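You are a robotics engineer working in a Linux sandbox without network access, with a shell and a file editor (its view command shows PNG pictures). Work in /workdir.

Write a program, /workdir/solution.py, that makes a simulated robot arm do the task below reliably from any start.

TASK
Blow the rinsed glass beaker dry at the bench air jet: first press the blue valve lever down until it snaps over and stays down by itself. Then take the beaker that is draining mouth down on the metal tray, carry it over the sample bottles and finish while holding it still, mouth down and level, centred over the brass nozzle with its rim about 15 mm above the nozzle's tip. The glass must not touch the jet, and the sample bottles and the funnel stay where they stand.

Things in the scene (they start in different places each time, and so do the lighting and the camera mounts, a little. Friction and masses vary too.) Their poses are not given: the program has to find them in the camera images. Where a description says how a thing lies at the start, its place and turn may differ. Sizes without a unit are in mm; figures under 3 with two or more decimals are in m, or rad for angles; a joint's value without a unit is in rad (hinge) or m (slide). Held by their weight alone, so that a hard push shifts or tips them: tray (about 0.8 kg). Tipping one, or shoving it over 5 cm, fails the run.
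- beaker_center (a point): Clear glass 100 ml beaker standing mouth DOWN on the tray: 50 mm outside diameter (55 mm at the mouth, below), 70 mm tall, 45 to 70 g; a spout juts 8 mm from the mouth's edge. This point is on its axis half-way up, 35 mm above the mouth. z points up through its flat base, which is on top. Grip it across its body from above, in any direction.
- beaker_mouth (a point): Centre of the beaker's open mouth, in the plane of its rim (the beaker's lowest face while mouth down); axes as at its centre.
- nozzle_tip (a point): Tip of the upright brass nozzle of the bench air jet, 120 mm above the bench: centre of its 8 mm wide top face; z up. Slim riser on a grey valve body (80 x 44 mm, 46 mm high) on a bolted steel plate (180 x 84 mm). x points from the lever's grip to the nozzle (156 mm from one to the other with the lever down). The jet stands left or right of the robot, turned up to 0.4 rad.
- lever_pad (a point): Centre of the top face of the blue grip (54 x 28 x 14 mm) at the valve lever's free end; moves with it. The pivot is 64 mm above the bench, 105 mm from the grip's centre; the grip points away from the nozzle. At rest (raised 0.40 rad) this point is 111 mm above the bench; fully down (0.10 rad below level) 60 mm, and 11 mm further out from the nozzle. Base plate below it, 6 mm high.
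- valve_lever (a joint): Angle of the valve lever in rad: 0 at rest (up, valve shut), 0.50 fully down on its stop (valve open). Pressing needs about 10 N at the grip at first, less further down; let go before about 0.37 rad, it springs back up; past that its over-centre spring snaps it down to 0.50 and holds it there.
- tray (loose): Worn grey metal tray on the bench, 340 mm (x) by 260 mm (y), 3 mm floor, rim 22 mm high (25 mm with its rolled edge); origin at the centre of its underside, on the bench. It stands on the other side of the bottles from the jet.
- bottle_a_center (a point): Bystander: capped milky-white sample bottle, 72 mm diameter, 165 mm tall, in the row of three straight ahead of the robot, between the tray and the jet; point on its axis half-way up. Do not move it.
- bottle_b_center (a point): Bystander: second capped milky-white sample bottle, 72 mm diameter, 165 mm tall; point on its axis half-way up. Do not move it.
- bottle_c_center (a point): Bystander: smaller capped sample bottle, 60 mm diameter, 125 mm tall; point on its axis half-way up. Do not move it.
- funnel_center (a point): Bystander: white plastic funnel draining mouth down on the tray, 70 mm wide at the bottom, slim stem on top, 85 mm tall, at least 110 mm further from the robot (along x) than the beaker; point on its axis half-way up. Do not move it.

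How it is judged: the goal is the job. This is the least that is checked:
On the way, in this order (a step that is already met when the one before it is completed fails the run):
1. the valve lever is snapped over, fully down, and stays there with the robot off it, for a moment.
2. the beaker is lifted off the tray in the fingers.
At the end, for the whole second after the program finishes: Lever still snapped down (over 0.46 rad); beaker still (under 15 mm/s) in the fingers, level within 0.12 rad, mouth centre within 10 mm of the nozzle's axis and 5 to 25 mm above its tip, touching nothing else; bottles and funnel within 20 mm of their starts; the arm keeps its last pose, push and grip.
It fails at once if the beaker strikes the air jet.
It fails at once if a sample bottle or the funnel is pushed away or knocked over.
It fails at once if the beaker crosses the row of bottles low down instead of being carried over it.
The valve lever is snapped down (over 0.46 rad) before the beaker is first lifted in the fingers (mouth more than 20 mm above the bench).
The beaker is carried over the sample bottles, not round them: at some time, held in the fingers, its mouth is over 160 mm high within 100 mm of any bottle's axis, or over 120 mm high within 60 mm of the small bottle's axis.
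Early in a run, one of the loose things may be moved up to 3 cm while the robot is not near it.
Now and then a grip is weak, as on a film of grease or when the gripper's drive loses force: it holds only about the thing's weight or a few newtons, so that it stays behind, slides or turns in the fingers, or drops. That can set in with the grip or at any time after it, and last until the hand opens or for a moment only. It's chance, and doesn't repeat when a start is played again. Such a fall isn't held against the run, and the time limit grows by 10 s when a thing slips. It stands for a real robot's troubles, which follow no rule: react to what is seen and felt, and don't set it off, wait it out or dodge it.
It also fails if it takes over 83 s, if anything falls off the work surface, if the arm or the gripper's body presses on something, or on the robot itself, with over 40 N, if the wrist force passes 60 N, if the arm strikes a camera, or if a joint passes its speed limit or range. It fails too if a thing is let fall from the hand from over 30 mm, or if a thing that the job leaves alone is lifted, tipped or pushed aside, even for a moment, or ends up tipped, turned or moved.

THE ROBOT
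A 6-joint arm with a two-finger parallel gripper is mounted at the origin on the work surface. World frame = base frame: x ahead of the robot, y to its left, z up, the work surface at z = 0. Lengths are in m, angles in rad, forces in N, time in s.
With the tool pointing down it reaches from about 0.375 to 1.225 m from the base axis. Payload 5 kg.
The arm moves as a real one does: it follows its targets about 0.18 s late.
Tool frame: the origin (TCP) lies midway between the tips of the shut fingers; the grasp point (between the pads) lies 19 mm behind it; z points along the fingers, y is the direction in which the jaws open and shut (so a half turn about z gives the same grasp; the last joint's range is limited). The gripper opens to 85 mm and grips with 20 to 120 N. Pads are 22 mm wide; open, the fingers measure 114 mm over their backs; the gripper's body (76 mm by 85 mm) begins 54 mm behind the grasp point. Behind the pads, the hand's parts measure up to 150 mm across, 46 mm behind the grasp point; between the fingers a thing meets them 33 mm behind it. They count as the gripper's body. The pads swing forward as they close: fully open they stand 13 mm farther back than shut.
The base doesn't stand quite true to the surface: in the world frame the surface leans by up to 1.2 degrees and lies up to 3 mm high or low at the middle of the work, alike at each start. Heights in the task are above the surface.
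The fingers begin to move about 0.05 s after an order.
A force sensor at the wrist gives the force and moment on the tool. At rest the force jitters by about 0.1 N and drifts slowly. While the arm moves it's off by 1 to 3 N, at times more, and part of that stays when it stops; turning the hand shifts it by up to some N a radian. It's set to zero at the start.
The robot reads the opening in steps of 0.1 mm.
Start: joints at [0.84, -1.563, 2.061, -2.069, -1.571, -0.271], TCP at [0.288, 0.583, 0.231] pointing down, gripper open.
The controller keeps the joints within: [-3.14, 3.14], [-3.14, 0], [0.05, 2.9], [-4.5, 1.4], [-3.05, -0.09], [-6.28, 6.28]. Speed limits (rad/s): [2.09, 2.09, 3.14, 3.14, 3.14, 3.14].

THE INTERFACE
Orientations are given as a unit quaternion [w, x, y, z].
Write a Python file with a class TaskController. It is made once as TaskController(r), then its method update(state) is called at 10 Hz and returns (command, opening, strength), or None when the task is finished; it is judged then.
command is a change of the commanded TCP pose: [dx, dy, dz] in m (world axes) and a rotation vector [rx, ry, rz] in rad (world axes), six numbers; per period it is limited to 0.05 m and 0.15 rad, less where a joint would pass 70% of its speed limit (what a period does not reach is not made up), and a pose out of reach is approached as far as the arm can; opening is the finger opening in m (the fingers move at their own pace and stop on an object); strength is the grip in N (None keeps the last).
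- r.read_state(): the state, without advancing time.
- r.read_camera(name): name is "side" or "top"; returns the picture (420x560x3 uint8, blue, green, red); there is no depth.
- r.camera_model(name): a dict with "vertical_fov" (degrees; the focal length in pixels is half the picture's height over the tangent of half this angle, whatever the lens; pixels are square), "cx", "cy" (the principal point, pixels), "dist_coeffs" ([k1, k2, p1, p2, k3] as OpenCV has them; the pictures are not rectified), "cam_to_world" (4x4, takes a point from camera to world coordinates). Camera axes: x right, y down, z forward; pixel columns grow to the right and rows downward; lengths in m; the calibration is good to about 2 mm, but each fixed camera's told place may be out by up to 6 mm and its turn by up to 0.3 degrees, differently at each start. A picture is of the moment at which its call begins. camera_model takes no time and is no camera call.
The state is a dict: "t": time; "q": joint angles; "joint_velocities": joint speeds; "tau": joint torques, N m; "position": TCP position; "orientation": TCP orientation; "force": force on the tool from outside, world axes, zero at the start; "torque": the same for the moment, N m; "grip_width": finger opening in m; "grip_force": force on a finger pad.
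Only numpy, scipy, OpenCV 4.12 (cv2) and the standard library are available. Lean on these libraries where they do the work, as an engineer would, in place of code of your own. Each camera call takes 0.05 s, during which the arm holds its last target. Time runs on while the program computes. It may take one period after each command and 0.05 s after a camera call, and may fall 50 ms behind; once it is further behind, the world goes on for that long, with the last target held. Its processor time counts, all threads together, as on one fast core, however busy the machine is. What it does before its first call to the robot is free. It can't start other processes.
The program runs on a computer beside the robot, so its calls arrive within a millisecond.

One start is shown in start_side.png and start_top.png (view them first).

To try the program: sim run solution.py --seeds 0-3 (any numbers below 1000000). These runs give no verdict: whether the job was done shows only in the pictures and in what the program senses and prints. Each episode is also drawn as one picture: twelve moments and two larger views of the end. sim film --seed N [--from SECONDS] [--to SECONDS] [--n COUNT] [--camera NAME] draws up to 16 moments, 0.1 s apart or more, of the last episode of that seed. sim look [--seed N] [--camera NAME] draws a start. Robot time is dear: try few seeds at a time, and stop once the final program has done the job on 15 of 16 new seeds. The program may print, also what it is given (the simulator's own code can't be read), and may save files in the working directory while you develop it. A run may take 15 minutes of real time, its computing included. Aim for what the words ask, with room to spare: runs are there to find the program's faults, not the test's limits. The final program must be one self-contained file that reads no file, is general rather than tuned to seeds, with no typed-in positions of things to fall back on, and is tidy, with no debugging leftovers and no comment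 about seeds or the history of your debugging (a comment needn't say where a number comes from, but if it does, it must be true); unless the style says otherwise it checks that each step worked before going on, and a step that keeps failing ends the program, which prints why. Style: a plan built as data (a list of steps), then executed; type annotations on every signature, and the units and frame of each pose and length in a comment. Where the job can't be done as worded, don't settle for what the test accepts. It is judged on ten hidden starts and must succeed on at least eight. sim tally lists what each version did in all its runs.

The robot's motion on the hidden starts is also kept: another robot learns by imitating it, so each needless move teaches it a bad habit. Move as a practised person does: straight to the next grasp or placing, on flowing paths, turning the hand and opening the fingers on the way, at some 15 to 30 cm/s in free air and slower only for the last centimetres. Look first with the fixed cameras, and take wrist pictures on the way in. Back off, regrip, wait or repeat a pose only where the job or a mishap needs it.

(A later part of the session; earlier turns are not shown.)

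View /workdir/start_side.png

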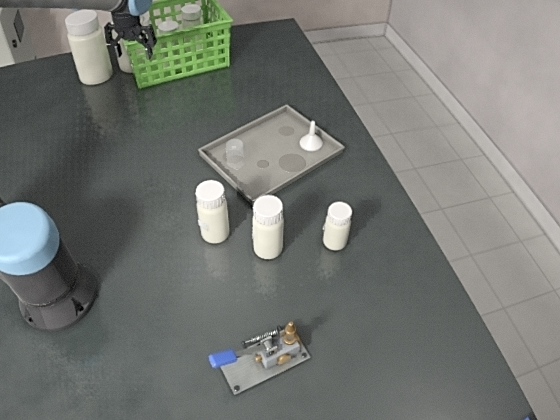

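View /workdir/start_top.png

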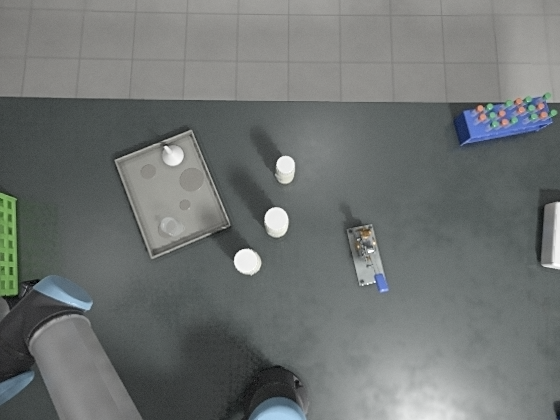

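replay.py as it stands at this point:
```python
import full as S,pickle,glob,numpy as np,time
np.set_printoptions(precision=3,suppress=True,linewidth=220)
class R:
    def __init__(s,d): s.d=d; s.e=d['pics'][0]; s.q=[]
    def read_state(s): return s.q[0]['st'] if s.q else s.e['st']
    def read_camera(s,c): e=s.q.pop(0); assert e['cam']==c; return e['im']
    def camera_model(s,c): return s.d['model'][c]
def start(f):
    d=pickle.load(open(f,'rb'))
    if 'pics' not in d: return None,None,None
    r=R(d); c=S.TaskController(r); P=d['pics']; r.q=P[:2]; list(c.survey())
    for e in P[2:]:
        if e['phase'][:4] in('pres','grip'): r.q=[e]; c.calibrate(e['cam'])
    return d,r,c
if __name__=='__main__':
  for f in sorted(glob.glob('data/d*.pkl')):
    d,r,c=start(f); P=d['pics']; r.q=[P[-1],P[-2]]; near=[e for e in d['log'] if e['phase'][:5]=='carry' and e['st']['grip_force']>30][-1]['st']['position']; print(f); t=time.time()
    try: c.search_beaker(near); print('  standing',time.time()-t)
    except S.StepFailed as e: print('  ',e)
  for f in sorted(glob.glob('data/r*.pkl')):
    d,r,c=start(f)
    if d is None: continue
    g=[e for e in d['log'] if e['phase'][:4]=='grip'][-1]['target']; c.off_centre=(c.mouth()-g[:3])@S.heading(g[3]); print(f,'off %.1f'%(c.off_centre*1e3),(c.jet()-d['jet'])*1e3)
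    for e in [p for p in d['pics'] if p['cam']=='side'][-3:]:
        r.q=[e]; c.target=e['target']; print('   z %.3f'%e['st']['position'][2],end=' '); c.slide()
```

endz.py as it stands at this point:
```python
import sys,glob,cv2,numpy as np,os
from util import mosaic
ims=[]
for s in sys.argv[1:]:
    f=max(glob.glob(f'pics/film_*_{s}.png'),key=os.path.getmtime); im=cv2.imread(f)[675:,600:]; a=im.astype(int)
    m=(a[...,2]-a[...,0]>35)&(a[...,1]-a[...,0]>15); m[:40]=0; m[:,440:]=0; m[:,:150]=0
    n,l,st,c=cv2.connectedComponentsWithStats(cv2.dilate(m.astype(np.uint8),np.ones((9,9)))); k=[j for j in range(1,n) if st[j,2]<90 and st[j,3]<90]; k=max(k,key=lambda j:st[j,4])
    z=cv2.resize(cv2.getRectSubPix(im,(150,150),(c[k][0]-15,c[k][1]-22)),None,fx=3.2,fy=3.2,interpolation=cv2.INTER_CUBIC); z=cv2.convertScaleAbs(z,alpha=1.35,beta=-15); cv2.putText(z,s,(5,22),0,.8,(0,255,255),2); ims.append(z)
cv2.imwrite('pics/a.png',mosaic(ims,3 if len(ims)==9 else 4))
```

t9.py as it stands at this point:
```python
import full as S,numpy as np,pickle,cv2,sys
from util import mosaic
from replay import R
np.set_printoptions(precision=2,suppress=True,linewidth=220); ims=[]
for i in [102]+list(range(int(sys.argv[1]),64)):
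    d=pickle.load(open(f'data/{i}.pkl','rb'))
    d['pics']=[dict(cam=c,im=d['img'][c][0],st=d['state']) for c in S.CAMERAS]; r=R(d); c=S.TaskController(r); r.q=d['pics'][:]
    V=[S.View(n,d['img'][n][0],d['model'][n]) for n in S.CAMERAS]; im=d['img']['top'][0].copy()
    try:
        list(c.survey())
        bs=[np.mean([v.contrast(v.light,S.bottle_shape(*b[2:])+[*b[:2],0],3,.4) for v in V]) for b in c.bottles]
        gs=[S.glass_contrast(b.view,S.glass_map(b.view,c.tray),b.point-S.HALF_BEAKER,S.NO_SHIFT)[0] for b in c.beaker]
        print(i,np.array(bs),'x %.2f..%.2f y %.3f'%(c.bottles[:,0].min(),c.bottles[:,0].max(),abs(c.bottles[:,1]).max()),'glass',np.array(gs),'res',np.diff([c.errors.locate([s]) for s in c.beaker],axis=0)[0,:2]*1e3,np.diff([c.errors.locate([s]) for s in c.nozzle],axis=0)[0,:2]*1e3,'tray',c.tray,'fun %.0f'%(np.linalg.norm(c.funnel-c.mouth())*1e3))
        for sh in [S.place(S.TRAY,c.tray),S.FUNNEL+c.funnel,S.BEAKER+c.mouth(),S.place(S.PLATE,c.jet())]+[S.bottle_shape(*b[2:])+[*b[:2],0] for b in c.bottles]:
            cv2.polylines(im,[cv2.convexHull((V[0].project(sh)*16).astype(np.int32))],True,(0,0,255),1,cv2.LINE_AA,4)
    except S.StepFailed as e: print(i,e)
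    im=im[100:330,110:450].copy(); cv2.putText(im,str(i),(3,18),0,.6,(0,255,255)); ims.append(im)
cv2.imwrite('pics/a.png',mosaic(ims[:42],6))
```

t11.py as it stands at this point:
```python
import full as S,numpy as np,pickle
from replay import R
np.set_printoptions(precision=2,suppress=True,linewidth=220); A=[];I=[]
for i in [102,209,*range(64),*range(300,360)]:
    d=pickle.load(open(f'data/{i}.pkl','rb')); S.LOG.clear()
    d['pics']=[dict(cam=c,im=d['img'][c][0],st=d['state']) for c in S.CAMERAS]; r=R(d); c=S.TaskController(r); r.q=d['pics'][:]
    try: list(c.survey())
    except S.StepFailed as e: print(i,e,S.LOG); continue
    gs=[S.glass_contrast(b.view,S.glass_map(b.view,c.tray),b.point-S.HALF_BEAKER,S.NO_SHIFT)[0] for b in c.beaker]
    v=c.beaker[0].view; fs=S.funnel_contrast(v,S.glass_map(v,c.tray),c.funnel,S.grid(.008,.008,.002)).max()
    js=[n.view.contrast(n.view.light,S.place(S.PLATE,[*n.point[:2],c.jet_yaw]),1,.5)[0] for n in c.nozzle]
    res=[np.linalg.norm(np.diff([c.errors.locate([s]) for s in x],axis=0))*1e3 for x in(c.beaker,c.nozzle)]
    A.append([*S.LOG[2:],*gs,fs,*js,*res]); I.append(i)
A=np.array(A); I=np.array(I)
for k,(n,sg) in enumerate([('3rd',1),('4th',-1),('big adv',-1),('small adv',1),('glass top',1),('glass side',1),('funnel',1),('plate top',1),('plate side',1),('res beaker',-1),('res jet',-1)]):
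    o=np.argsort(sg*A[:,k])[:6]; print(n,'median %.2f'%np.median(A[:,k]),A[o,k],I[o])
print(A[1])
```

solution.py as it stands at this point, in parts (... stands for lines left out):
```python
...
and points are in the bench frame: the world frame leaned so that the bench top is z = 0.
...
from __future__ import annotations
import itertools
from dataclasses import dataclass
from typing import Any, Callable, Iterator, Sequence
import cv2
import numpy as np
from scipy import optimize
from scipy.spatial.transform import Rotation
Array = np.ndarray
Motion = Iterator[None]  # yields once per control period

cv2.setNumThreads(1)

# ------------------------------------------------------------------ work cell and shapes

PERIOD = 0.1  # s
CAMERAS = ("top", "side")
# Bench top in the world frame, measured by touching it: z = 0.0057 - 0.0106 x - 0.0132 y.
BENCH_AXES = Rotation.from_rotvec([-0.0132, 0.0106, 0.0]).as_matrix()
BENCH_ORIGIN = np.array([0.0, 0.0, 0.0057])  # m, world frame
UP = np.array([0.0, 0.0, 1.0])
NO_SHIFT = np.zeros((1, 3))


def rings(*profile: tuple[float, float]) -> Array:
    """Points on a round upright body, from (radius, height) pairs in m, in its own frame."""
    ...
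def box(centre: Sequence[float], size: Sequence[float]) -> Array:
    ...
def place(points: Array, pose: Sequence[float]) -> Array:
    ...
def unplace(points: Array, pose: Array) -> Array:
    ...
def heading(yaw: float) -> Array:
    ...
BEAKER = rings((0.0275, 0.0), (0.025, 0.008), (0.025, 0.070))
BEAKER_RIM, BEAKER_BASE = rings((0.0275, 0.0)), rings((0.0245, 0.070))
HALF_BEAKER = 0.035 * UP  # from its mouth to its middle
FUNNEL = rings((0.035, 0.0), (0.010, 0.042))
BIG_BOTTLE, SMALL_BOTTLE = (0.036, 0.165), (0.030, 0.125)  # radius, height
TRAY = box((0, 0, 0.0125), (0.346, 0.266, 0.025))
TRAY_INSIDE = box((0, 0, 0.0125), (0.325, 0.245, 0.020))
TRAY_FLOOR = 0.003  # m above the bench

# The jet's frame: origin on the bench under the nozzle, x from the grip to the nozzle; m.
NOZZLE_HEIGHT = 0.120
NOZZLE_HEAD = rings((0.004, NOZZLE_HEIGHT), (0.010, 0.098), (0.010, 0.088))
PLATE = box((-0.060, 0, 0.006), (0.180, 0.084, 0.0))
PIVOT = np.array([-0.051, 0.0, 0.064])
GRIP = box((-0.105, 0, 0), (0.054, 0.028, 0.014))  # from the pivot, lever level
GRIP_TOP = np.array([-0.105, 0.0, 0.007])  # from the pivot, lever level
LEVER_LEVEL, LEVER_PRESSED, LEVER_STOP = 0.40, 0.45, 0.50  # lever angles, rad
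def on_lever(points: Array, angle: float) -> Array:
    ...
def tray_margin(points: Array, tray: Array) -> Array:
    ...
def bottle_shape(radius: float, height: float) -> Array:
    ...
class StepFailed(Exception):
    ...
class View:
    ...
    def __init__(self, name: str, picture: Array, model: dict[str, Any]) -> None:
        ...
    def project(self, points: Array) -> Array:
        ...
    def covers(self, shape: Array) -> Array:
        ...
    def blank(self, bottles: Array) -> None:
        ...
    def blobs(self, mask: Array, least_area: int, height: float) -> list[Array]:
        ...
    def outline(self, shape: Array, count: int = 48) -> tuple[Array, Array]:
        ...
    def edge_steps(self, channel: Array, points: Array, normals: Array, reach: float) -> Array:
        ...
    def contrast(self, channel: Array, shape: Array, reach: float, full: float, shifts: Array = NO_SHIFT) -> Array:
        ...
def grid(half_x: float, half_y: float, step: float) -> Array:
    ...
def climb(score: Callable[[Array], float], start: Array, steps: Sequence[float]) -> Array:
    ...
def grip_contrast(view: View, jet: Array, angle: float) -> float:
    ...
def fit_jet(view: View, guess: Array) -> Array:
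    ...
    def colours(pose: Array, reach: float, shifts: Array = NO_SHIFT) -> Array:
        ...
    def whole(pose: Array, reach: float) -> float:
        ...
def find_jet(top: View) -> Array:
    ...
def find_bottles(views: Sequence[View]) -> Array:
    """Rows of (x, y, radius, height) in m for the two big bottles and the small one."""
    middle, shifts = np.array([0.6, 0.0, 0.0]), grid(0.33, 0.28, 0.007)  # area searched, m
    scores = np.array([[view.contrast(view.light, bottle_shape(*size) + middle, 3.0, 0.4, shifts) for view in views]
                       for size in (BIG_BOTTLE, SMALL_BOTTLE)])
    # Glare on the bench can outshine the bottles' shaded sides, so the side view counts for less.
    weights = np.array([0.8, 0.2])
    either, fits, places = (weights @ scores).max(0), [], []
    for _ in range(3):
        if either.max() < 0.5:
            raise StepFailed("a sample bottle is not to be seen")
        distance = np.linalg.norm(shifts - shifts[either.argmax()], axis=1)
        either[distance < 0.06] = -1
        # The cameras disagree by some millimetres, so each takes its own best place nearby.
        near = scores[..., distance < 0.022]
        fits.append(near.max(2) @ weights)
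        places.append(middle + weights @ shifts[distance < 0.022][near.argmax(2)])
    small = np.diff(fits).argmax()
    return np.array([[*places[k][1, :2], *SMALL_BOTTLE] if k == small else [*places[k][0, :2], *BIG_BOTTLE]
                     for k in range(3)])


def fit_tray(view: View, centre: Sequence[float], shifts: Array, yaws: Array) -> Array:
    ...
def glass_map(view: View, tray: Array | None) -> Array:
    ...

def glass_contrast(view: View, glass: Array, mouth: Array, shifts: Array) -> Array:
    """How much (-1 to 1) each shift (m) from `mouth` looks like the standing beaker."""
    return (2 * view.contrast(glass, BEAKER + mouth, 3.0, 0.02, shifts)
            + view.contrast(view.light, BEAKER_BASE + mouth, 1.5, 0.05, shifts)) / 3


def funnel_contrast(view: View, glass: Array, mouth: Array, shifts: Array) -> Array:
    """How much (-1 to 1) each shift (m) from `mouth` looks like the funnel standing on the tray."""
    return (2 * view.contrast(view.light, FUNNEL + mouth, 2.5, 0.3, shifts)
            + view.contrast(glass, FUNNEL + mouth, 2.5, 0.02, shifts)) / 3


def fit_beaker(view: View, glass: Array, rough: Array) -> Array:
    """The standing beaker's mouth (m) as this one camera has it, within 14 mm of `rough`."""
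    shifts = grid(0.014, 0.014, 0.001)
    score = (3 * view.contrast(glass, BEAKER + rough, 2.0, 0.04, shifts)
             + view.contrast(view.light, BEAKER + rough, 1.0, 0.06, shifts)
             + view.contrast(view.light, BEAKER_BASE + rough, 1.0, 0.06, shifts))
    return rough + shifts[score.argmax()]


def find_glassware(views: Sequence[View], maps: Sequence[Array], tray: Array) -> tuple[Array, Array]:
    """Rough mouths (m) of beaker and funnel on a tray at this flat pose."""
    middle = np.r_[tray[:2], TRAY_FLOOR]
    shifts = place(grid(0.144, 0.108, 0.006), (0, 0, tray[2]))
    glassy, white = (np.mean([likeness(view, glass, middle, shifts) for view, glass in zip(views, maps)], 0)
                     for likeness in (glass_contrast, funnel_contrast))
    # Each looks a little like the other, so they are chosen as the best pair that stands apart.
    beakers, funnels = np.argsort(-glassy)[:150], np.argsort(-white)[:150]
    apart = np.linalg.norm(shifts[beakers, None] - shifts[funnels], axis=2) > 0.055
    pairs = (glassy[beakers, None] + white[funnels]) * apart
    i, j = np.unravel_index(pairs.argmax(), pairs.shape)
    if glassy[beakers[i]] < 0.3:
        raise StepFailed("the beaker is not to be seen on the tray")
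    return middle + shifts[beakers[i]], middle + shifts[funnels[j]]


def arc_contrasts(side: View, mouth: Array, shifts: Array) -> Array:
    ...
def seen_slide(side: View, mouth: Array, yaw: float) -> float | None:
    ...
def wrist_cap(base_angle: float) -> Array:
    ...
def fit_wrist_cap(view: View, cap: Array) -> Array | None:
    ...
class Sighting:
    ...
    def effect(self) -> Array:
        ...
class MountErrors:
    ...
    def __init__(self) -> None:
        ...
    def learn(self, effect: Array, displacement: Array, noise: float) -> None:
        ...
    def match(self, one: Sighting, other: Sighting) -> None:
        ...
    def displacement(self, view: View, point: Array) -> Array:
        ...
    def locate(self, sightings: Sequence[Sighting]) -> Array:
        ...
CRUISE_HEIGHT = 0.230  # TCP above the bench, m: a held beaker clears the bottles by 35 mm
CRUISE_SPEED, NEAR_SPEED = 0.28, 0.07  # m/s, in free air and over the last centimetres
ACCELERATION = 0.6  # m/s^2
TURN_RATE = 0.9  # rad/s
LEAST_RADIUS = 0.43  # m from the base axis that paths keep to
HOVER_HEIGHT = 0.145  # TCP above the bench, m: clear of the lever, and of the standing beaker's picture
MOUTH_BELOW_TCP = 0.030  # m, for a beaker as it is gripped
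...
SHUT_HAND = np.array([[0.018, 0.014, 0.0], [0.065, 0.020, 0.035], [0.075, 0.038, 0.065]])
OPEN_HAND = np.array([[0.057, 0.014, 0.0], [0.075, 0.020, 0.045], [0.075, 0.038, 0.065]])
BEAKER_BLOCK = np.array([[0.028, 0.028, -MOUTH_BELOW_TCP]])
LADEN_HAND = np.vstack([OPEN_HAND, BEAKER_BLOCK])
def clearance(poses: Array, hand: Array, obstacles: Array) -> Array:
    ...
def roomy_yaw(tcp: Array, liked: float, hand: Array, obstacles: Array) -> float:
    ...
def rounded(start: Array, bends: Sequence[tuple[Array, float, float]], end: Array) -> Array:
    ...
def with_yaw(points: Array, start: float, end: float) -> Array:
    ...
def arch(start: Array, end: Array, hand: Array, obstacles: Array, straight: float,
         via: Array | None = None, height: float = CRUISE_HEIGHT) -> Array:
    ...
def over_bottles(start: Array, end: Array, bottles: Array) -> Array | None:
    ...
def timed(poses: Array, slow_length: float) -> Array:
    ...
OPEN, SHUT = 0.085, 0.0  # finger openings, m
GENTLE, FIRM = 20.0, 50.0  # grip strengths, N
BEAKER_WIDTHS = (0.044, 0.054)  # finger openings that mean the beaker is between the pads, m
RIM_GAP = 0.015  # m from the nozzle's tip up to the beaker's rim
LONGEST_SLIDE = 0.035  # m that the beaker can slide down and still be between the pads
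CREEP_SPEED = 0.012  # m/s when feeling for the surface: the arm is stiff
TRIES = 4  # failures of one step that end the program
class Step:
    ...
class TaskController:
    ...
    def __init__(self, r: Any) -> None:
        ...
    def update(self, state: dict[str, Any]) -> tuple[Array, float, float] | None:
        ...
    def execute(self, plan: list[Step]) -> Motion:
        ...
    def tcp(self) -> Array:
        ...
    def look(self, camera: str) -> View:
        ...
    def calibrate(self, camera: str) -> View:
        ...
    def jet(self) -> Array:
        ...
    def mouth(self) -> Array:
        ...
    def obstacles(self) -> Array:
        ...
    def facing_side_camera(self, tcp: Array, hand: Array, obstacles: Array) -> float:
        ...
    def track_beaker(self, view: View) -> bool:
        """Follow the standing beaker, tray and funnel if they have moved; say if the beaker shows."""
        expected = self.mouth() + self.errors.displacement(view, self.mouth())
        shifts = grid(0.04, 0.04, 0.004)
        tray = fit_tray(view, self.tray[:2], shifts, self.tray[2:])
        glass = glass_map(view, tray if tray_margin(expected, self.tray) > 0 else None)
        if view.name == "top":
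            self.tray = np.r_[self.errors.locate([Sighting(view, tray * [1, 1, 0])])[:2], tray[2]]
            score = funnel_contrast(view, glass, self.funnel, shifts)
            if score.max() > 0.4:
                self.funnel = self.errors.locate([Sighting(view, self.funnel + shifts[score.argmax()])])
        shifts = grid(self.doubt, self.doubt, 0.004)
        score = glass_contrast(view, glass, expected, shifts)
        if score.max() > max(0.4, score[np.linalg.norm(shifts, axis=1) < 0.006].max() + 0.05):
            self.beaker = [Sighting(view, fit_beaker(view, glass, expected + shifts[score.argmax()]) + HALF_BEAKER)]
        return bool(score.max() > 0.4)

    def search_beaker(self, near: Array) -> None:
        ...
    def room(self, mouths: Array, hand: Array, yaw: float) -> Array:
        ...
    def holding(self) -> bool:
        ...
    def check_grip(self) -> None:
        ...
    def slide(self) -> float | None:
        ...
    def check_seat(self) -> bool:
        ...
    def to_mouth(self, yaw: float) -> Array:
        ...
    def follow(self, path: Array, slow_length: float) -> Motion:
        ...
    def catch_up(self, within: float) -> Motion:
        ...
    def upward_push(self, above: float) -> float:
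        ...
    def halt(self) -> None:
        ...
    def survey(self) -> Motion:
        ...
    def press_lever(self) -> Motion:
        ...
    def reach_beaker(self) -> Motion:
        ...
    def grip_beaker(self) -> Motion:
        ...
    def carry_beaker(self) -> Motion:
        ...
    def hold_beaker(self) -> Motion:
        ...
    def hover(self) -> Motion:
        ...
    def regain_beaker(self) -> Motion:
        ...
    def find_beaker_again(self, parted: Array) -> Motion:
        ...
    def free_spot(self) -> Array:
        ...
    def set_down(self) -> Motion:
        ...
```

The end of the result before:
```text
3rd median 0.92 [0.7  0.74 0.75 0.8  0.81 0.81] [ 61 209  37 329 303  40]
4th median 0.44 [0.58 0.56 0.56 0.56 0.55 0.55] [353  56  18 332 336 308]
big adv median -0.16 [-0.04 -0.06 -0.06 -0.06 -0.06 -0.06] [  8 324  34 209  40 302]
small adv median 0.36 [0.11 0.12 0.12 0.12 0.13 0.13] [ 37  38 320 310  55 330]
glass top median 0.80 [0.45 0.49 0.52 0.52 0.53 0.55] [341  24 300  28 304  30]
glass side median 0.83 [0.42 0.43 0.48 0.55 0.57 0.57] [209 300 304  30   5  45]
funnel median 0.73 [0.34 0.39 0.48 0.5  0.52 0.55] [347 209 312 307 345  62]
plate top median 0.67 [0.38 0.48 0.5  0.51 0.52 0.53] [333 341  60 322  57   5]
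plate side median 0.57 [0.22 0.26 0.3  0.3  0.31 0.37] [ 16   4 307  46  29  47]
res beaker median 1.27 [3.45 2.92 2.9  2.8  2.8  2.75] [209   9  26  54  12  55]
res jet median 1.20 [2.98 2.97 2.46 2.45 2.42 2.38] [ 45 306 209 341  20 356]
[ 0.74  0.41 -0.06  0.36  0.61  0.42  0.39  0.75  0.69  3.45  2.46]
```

```bash
cd /workdir; sed -i 's/^for i in .*/for i in [209,347,341,333,300,304,312,307,61,37,8,353]:/; s/mosaic(ims\[:42\],6)/cv2.resize(mosaic(ims,4),None,fx=1.4,fy=1.4)/' t9.py; python3 t9.py 0 >/dev/null; md5sum solution.py; sim run solution.py --seeds 209 | grep -v drawn
```

View /workdir/pics/a.png

```text
eb59c5d4c1ccbb5b12cf02b415ca5826  solution.py
seed 209: ran (14.67 s, 0.32 s of it while the program computed)
  peaks (forces smoothed over 0.04 s; joint_speed as a share of its limit): {'wrist_N': 11.65, 'joint_speed': 0.31}
  printed:
    Done: the beaker is held over the nozzle, seen in place.
1 run
```

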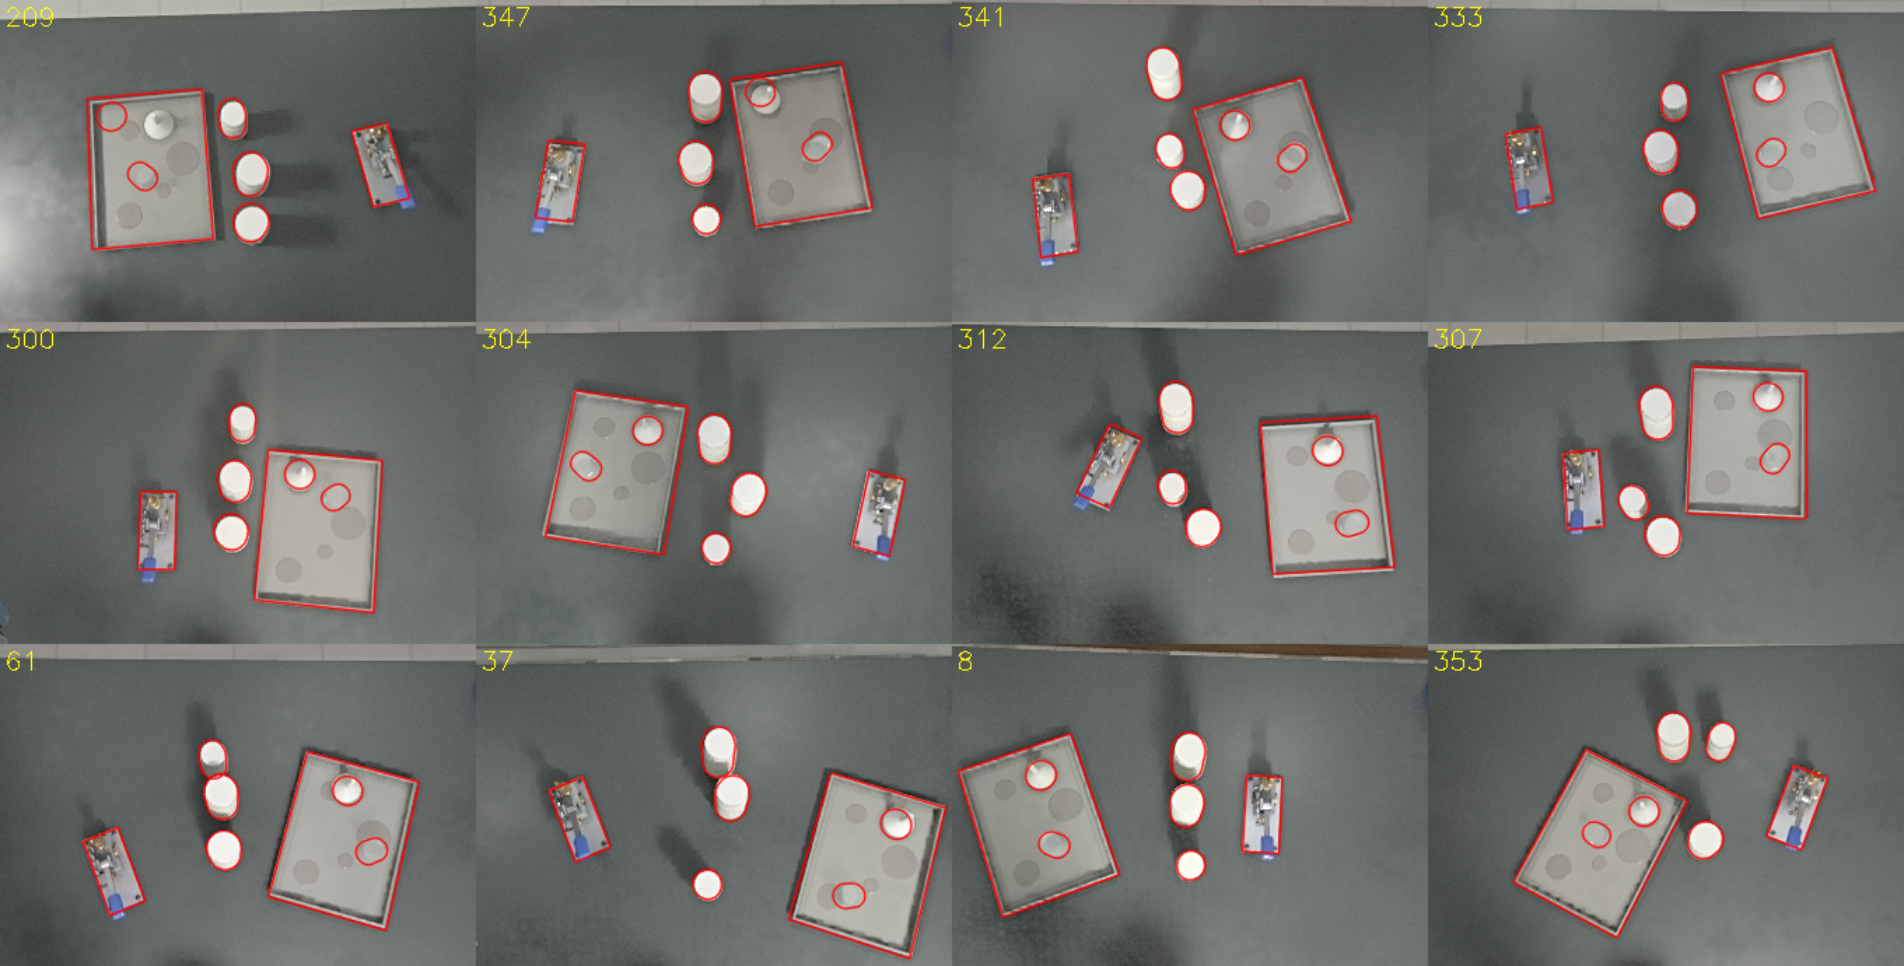

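```bash
cd /workdir; cat > t12.py <<'E'
import full as S,numpy as np,pickle
from replay import R
np.set_printoptions(precision=2,suppress=True,linewidth=220); O={}
for i in [102,209,*range(64),*range(300,360)]:
    d=pickle.load(open(f'data/{i}.pkl','rb'))
    d['pics']=[dict(cam=c,im=d['img'][c][0],st=d['state']) for c in S.CAMERAS]; r=R(d); c=S.TaskController(r); r.q=d['pics'][:]; list(c.survey())
    V=[b.view for b in c.beaker]; M=[S.glass_map(v,c.tray) for v in V]; m=np.r_[c.tray[:2],.003]; sh=S.place(S.grid(.144,.108,.006),(0,0,c.tray[2])); P=m+sh
    gl=np.mean([S.glass_contrast(v,g,m,sh) for v,g in zip(V,M)],0); ok=S.tray_margin(P,c.tray)>.04; atb=np.linalg.norm(P-c.mouth(),axis=1)<.055
    for w,full in((2,.3),(1,.3),(1,.15),(2,.15)):
        s=np.mean([w*v.contrast(v.light,S.FUNNEL+m,2.5,full,sh)+v.contrast(g,S.FUNNEL+m,2.5,.02,sh) for v,g in zip(V,M)],0)/(w+1); s[~ok]=-1
        t=np.where(atb,-1,s); f=P[t.argmax()]; atf=np.linalg.norm(P-f,axis=1)<.03
        O.setdefault((w,full),[]).append((i,t.max()-t[~atf].max(),gl[atb].max()+t.max()-gl[atf].max()-s[atb].max(),np.linalg.norm(f-c.funnel)*1e3))
for k,a in O.items():
    a=np.array(a); print(k)
    for j in(1,2): o=np.argsort(a[:,j])[:5]; print('  ',a[o,j],a[o,0])
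    print('  moved',a[a[:,3]>10][:,[0,3]].ravel())
E
python3 t12.py
```

```text
(2, 0.3)
   [0.04 0.13 0.13 0.15 0.19] [209. 312. 347. 353. 304.]
   [0.22 0.23 0.28 0.38 0.42] [  9. 304. 343. 329.  21.]
  moved []
(1, 0.3)
   [0.01 0.09 0.12 0.12 0.16] [209. 312.  62. 347.  27.]
   [0.19 0.19 0.28 0.35 0.35] [304.   9. 343. 312. 329.]
  moved [329.    18.   347.    18.97]
(1, 0.15)
   [0.02 0.09 0.1  0.12 0.16] [209. 312. 347.  62.  27.]
   [0.17 0.24 0.3  0.36 0.37] [304.   9. 343. 321. 329.]
  moved [209.   104.79 329.    18.  ]
(2, 0.15)
   [0.   0.1  0.15 0.2  0.2 ] [209. 347. 312. 329. 304.]
   [0.2  0.29 0.3  0.4  0.44] [304.   9. 343. 329.  21.]
  moved [209.   104.79]
```

```bash
cd /workdir; python3 - <<'E'
s=open('t12.py').read()
s=s.replace("for w,full in((2,.3),(1,.3),(1,.15),(2,.15)):","L=[np.where(v.covers(S.place(S.box((0,0,.003),(.31,.23,0)),c.tray)),v.light,np.nan) for v in V]\n    for w,full,reach,wt in((2,.3,2.5,.5),(2,.3,2.5,.75),(2,.3,1.5,.75),(2,.2,2,.75),(2,.2,2,.5)):")
s=s.replace("np.mean([w*v.contrast(v.light,S.FUNNEL+m,2.5,full,sh)+v.contrast(g,S.FUNNEL+m,2.5,.02,sh) for v,g in zip(V,M)],0)","np.average([w*v.contrast(l,S.FUNNEL+m,reach,full,sh)+v.contrast(g,S.FUNNEL+m,2.5,.02,sh) for v,g,l in zip(V,M,L)],0,[wt,1-wt])").replace("(w,full),[]","(w,full,reach,wt),[]")
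open('t12.py','w').write(s)
E
python3 t12.py
```

```text
(2, 0.3, 2.5, 0.5)
   [0.14 0.17 0.18 0.2  0.21] [209.  32.  27. 312. 347.]
   [0.3  0.33 0.33 0.34 0.35] [304. 343.   9. 329. 300.]
  moved [209.   104.79]
(2, 0.3, 2.5, 0.75)
   [0.23 0.23 0.24 0.26 0.27] [ 27.  45. 312.  24. 209.]
   [0.32 0.32 0.33 0.34 0.36] [  9. 343.  21. 300. 321.]
  moved [209.   112.09  40.    13.42 347.    24.74 352.    12.  ]
(2, 0.3, 1.5, 0.75)
   [0.2  0.2  0.23 0.28 0.28] [ 27.  45. 312. 209. 308.]
   [0.28 0.3  0.33 0.36 0.37] [  9. 343.  21. 300. 329.]
  moved [209.   112.09  31.    12.   347.    26.83 351.    12.   352.    12.  ]
(2, 0.2, 2, 0.75)
   [0.21 0.26 0.28 0.3  0.3 ] [ 45.  27. 312. 209.  24.]
   [0.32 0.35 0.35 0.37 0.38] [ 21. 343.   9. 359. 300.]
  moved [209.   112.09  40.    13.42 347.    24.74 352.    12.  ]
(2, 0.2, 2, 0.5)
   [0.16 0.2  0.22 0.23 0.23] [209.  27. 347. 312. 309.]
   [0.3  0.33 0.34 0.34 0.38] [304.   9. 343. 329. 321.]
  moved [209.    98.95 347.    24.74]
```

```bash
cd /workdir; python3 - <<'E'
def rep(a,b):
    global s
    assert s.count(a)==1,a
    s=s.replace(a,b)
s=open('solution.py').read()
rep('''    # Glare on the bench can outshine the bottles' shaded sides, so the side view counts for less.
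    weights = np.array([0.8, 0.2])
''','')
s=s.replace("weights @","WHITE_WEIGHTS @").replace("@ weights","@ WHITE_WEIGHTS")
rep('CAMERAS = ("top", "side")\n','''CAMERAS = ("top", "side")
# Each camera's say in finding white things: glare on the bench can outshine their shaded sides.
WHITE_WEIGHTS = np.array([0.8, 0.2])
''')
rep("TRAY_FLOOR = 0.003  # m above the bench\n","TRAY_FLOOR = 0.003  # m above the bench\nTRAY_PLAIN = box((0, 0, TRAY_FLOOR), (0.310, 0.230, 0.0))  # its floor, away from the dark walls\n")
a=s.index('def funnel_contrast'); b=s.index('def fit_beaker')
s=s[:a]+'''def funnel_contrast(view: View, glass: Array, tray: Array, mouth: Array, shifts: Array) -> Array:
    """How much (-1 to 1) each shift (m) from `mouth` looks like the funnel on a tray at this flat pose."""
    light = np.where(view.covers(place(TRAY_PLAIN, tray)), view.light, np.nan)
    score = (2 * view.contrast(light, FUNNEL + mouth, 2.0, 0.2, shifts)
             + view.contrast(glass, FUNNEL + mouth, 2.5, 0.02, shifts)) / 3
    return np.where(tray_margin(mouth + shifts, tray) > 0.035, score, -1.0)


'''+s[b:]
rep('''    glassy, white = (np.mean([likeness(view, glass, middle, shifts) for view, glass in zip(views, maps)], 0)
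                     for likeness in (glass_contrast, funnel_contrast))
''','''    glassy = np.mean([glass_contrast(view, glass, middle, shifts) for view, glass in zip(views, maps)], 0)
    white = WHITE_WEIGHTS @ [funnel_contrast(view, glass, tray, middle, shifts) for view, glass in zip(views, maps)]
''')
rep("funnel_contrast(view, glass, self.funnel, shifts)","funnel_contrast(view, glass, tray, self.funnel, shifts)")
open('solution.py','w').write(s)
open('full.py','w').write(s.replace("        either[distance","        global LOG; LOG.append(either.max())\n        either[distance").replace("    small = np.diff","    LOG.append(either.max()); LOG.extend(np.sort(np.diff(fits).ravel())[1:])\n    small = np.diff")+"\nLOG=[]\n")
E
sed -i 's/S.glass_map(v,c.tray),c.funnel/S.glass_map(v,c.tray),c.tray,c.funnel/' t11.py; python3 t11.py; awk 'length>120' solution.py; grep -n "print(" solution.py; md5sum solution.py; sim run solution.py --seeds 400-407 | grep -v drawn
```

```text
3rd median 0.92 [0.7  0.74 0.75 0.8  0.81 0.81] [ 61 209  37 329 303  40]
4th median 0.44 [0.58 0.56 0.56 0.56 0.55 0.55] [353  56  18 332 336 308]
big adv median -0.16 [-0.04 -0.06 -0.06 -0.06 -0.06 -0.06] [  8 324  34 209  40 302]
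small adv median 0.36 [0.11 0.12 0.12 0.12 0.13 0.13] [ 37  38 320 310  55 330]
glass top median 0.80 [0.45 0.49 0.52 0.52 0.53 0.55] [341  24 300  28 304  30]
glass side median 0.83 [0.42 0.43 0.48 0.55 0.57 0.57] [209 300 304  30   5  45]
funnel median 0.76 [0.47 0.56 0.57 0.58 0.59 0.59] [ 27  45 312 308 307  32]
plate top median 0.67 [0.38 0.48 0.5  0.51 0.52 0.53] [333 341  60 322  57   5]
plate side median 0.57 [0.22 0.26 0.3  0.3  0.31 0.37] [ 16   4 307  46  29  47]
res beaker median 1.27 [3.45 2.92 2.9  2.8  2.8  2.75] [209   9  26  54  12  55]
res jet median 1.20 [2.98 2.97 2.46 2.45 2.42 2.38] [ 45 306 209 341  20 356]
[ 0.74  0.41 -0.06  0.36  0.61  0.42  0.72  0.75  0.69  3.45  2.46]
572:            print(f"Stopping: {failure}.")
589:                print(f"{self.state['t']:.1f} s: could not {step.name}: {failure}")
846:        print("Done: the beaker is held over the nozzle,", "seen in place." if seen else "too faint to see.")
66f32f0b6eb124c42bc1f2ab9cb8a1dc  solution.py
seed 400: ran (14.99 s, 0.44 s of it while the program computed)
  peaks (forces smoothed over 0.04 s; joint_speed as a share of its limit): {'wrist_N': 11.42, 'joint_speed': 0.31}
  printed:
    Done: the beaker is held over the nozzle, seen in place.
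seed 401: ran (11.8 s, 0.45 s of it while the program computed)
  peaks (forces smoothed over 0.04 s; joint_speed as a share of its limit): {'wrist_N': 10.82, 'joint_speed': 0.33}
  printed:
    Done: the beaker is held over the nozzle, seen in place.
seed 402: ran (12.42 s, 0.37 s of it while the program computed)
  peaks (forces smoothed over 0.04 s; joint_speed as a share of its limit): {'wrist_N': 10.88, 'joint_speed': 0.31}
  printed:
    Done: the beaker is held over the nozzle, seen in place.
seed 403: ran (14.17 s, 0.42 s of it while the program computed)
  peaks (forces smoothed over 0.04 s; joint_speed as a share of its limit): {'wrist_N': 11.46, 'joint_speed': 0.34}
  printed:
    Done: the beaker is held over the nozzle, seen in place.
seed 404: ran (13.77 s, 0.32 s of it while the program computed)
  peaks (forces smoothed over 0.04 s; joint_speed as a share of its limit): {'wrist_N': 11.03, 'joint_speed': 0.32}
  printed:
    Done: the beaker is held over the nozzle, seen in place.
seed 405: ran (12.31 s, 0.36 s of it while the program computed)
  peaks (forces smoothed over 0.04 s; joint_speed as a share of its limit): {'wrist_N': 11.13, 'joint_speed': 0.27}
  printed:
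    Done: the beaker is held over the nozzle, seen in place.
seed 406: ran (12.85 s, 0.4 s of it while the program computed)
  peaks (forces smoothed over 0.04 s; joint_speed as a share of its limit): {'wrist_N': 11.26, 'joint_speed': 0.42}
  printed:
    Done: the beaker is held over the nozzle, seen in place.
seed 407: ran (12.32 s, 0.38 s of it while the program computed)
  peaks (forces smoothed over 0.04 s; joint_speed as a share of its limit): {'wrist_N': 11.96, 'joint_speed': 0.38}
  printed:
    Done: the beaker is held over the nozzle, seen in place.
8 run
```

```bash
cd /workdir; sim run solution.py --seeds 408-415 | grep -v drawn; sed -i 's/m\[:40\]=0/m[:90]=0/; s/m\[:,440:\]=0/m[:,410:]=0/' endz.py; rm -f pics/a.png; python3 endz.py {400..415}; sim tally | tail -12
```

View /workdir/pics/a.png

```text
seed 408: ran (13.15 s, 0.4 s of it while the program computed)
  peaks (forces smoothed over 0.04 s; joint_speed as a share of its limit): {'wrist_N': 10.38, 'joint_speed': 0.41}
  printed:
    Done: the beaker is held over the nozzle, seen in place.
seed 409: ran (12.68 s, 0.33 s of it while the program computed)
  peaks (forces smoothed over 0.04 s; joint_speed as a share of its limit): {'wrist_N': 11.12, 'joint_speed': 0.3}
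  printed:
    Done: the beaker is held over the nozzle, seen in place.
seed 410: ran (12.54 s, 0.39 s of it while the program computed)
  peaks (forces smoothed over 0.04 s; joint_speed as a share of its limit): {'wrist_N': 12.52, 'joint_speed': 0.43}
  printed:
    Done: the beaker is held over the nozzle, seen in place.
seed 411: ran (13.28 s, 0.43 s of it while the program computed)
  peaks (forces smoothed over 0.04 s; joint_speed as a share of its limit): {'wrist_N': 10.7, 'joint_speed': 0.43}
  printed:
    Done: the beaker is held over the nozzle, seen in place.
seed 412: ran (12.53 s, 0.38 s of it while the program computed)
  peaks (forces smoothed over 0.04 s; joint_speed as a share of its limit): {'wrist_N': 10.75, 'joint_speed': 0.36}
  printed:
    Done: the beaker is held over the nozzle, seen in place.
seed 413: ran (13.52 s, 0.38 s of it while the program computed)
  peaks (forces smoothed over 0.04 s; joint_speed as a share of its limit): {'wrist_N': 11.06, 'joint_speed': 0.28}
  printed:
    Done: the beaker is held over the nozzle, seen in place.
seed 414: ran (12.23 s, 0.28 s of it while the program computed)
  peaks (forces smoothed over 0.04 s; joint_speed as a share of its limit): {'wrist_N': 10.71, 'joint_speed': 0.4}
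  printed:
    Done: the beaker is held over the nozzle, seen in place.
seed 415: ran (12.97 s, 0.33 s of it while the program computed)
  peaks (forces smoothed over 0.04 s; joint_speed as a share of its limit): {'wrist_N': 10.92, 'joint_speed': 0.32}
  printed:
    Done: the beaker is held over the nozzle, seen in place.
8 run
version 3, touch.py: 2 runs, on seeds 9,21; peak wrist force 39 N, highest fall 0 mm, largest shift of a thing to be left alone 0 mm
version 4, dev.py: 2 runs, on seeds 0-1; peak wrist force 12 N, highest fall 0 mm, largest shift of a thing to be left alone 0 mm
version 5, dev.py: 10 runs, on seeds 2-11; peak wrist force 12 N, highest fall 0 mm, largest shift of a thing to be left alone 0 mm
version 6, dev.py: 6 runs, on seeds 2-5,10-11; peak wrist force 11 N, highest fall 148 mm, largest shift of a thing to be left alone 0 mm
version 7, dev.py: 6 runs, on seeds 2-7; peak wrist force 63 N, highest fall 0 mm, largest shift of a thing to be left alone 0 mm
version 8, dev.py: 5 runs, on seeds 2-6; peak wrist force 40 N, highest fall 1 mm, largest shift of a thing to be left alone 1 mm
version 9, dev.py: 3 runs, on seeds 6-7; peak wrist force 18 N, highest fall 0 mm, largest shift of a thing to be left alone 0 mm
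version 10, solution.py: 8 runs, on seeds 100-107; peak wrist force 11 N, highest fall 0 mm, largest shift of a thing to be left alone 0 mm
version 11, probe.py: 102 runs, on seeds 24-63,102,209,300-359; peak wrist force 0 N, highest fall 0 mm, largest shift of a thing to be left alone 0 mm
version 12, solution.py: 17 runs, on seeds 102,200-215; peak wrist force 12 N, highest fall 1 mm, largest shift of a thing to be left alone 0 mm
version 13, solution.py: 1 runs, on seeds 209; peak wrist force 12 N, highest fall 0 mm, largest shift of a thing to be left alone 0 mm
version 14, solution.py as it stands: 16 runs, on seeds 400-415; peak wrist force 12 N, highest fall 0 mm, largest shift of a thing to be left alone 0 mm
```

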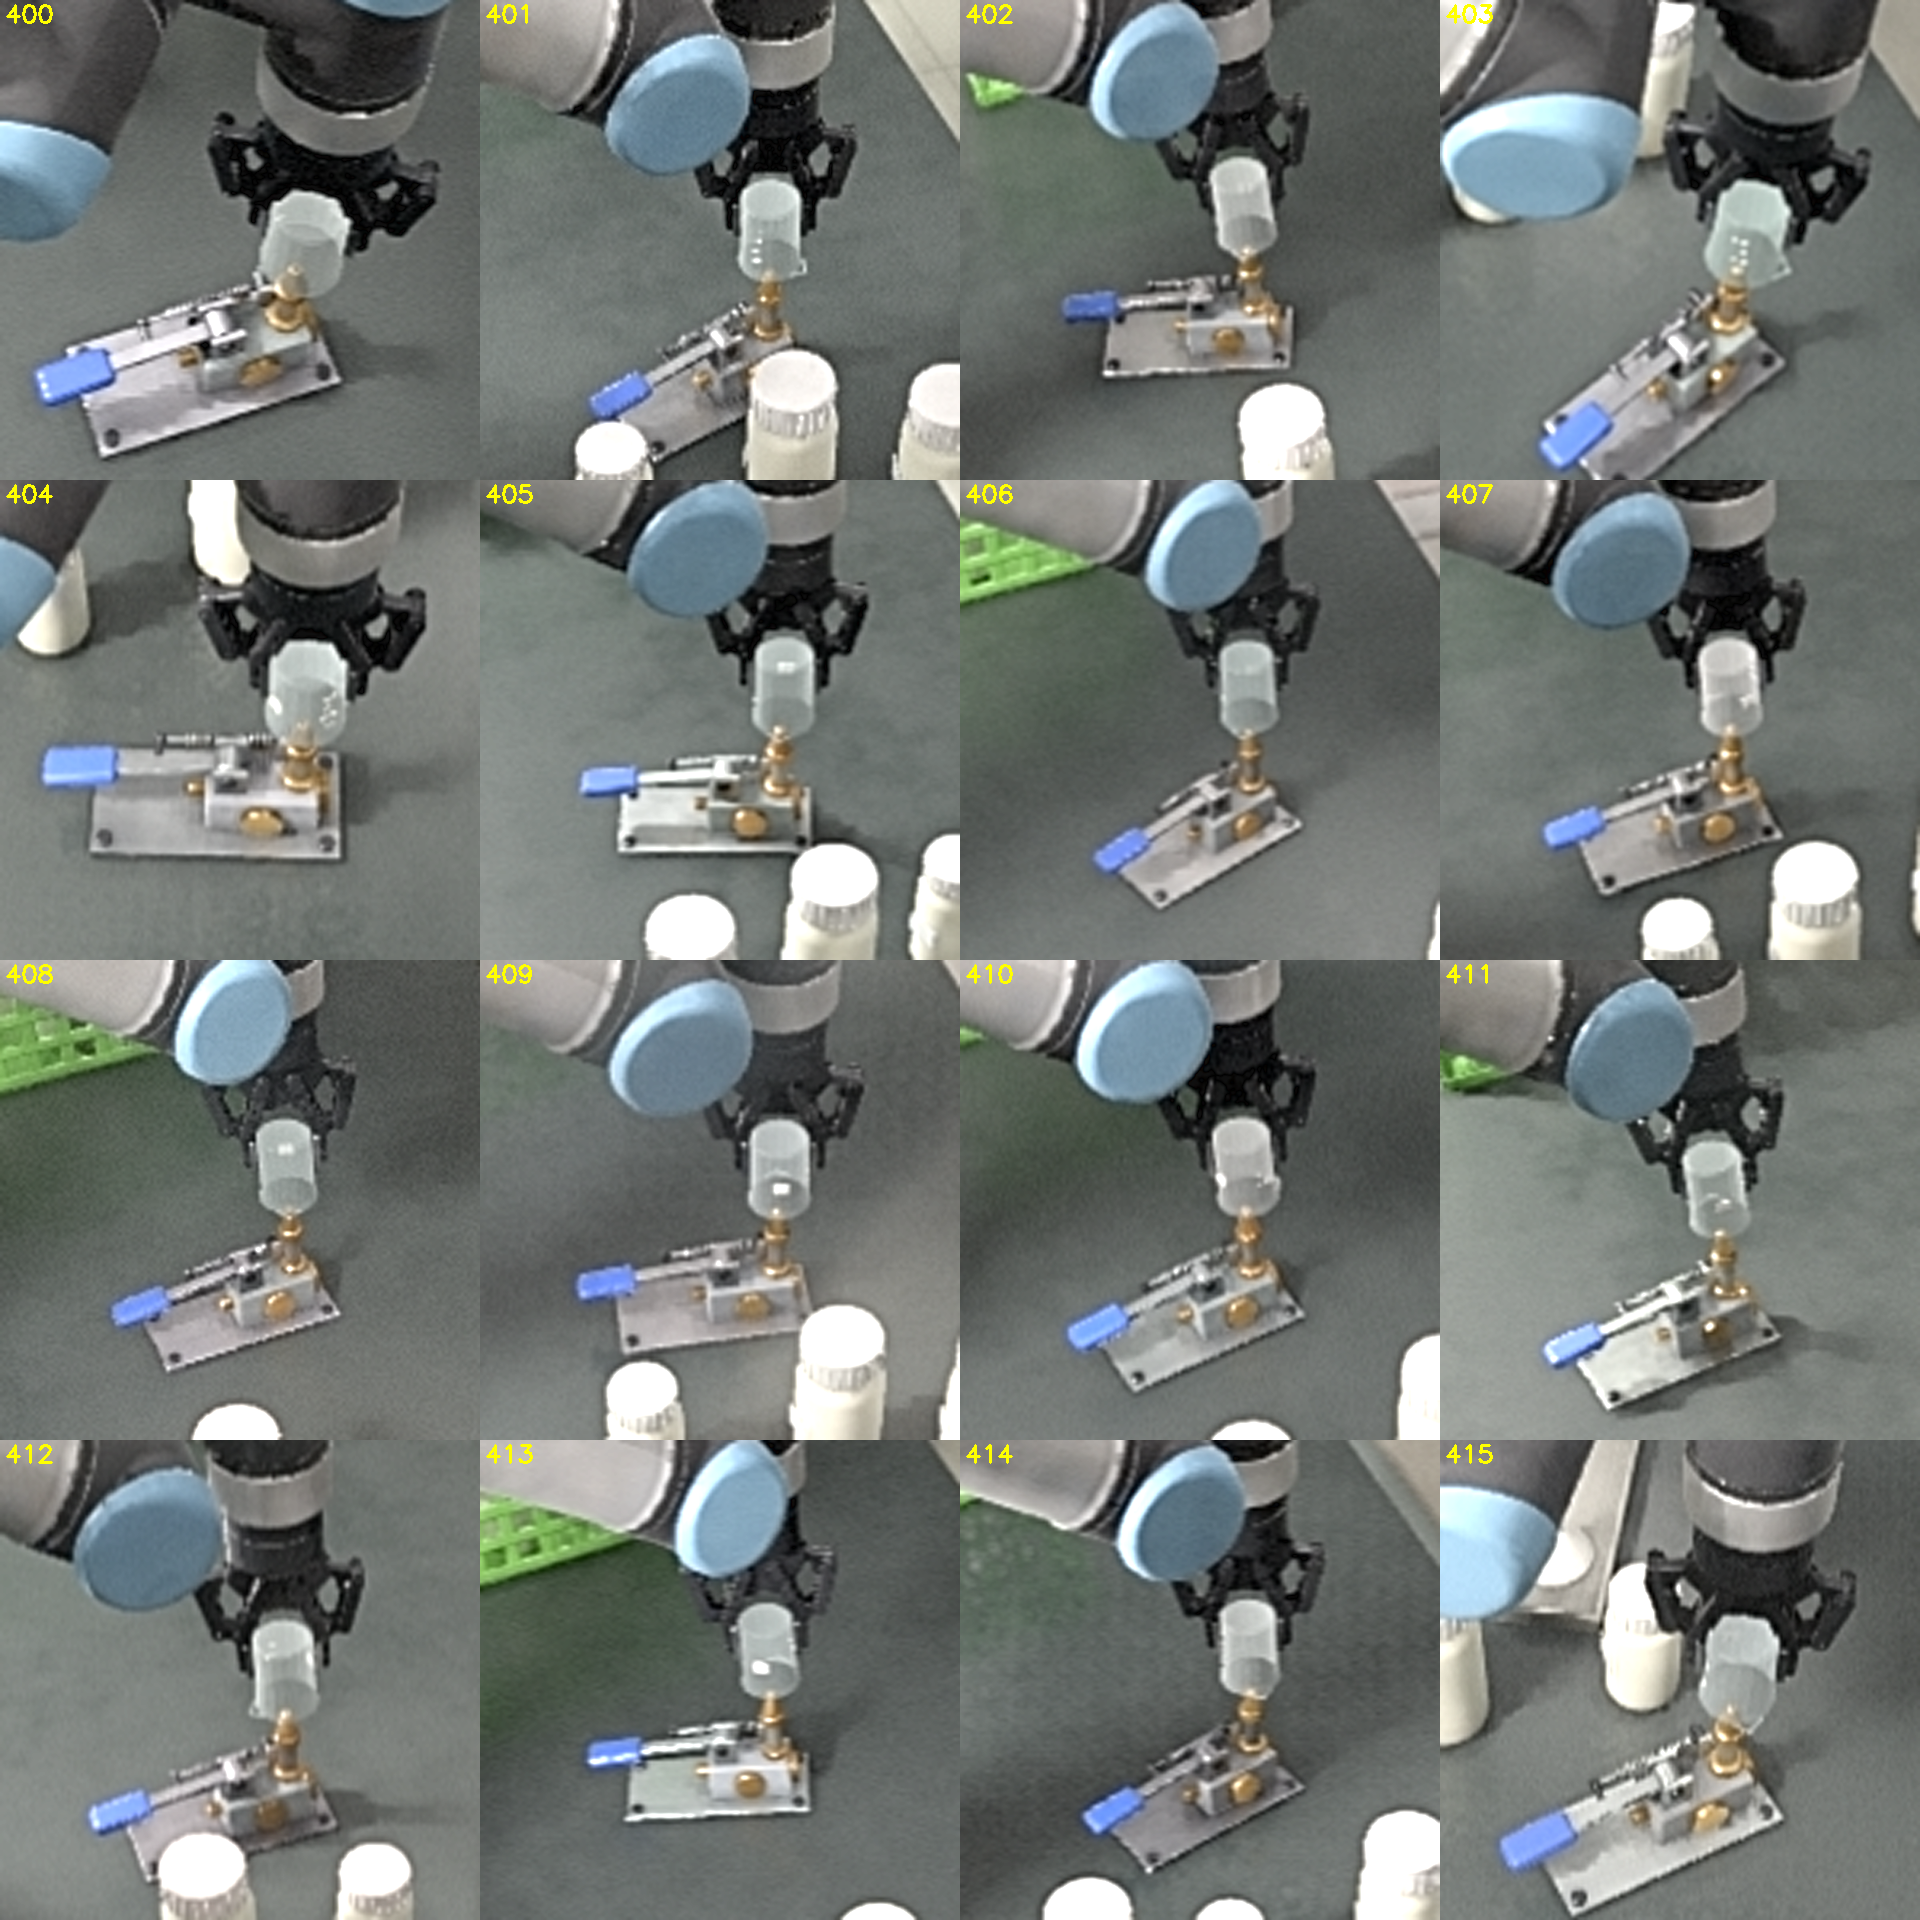

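```bash
cd /workdir; mkdir -p dev; for f in *.py *.pkl seedmap.txt data; do [ "$f" != solution.py ] && mv "$f" dev/; done; rm -rf __pycache__; ls; md5sum solution.py
```

```text
dev
pics
solution.py
start_side.png
start_top.png
66f32f0b6eb124c42bc1f2ab9cb8a1dc  solution.py
```

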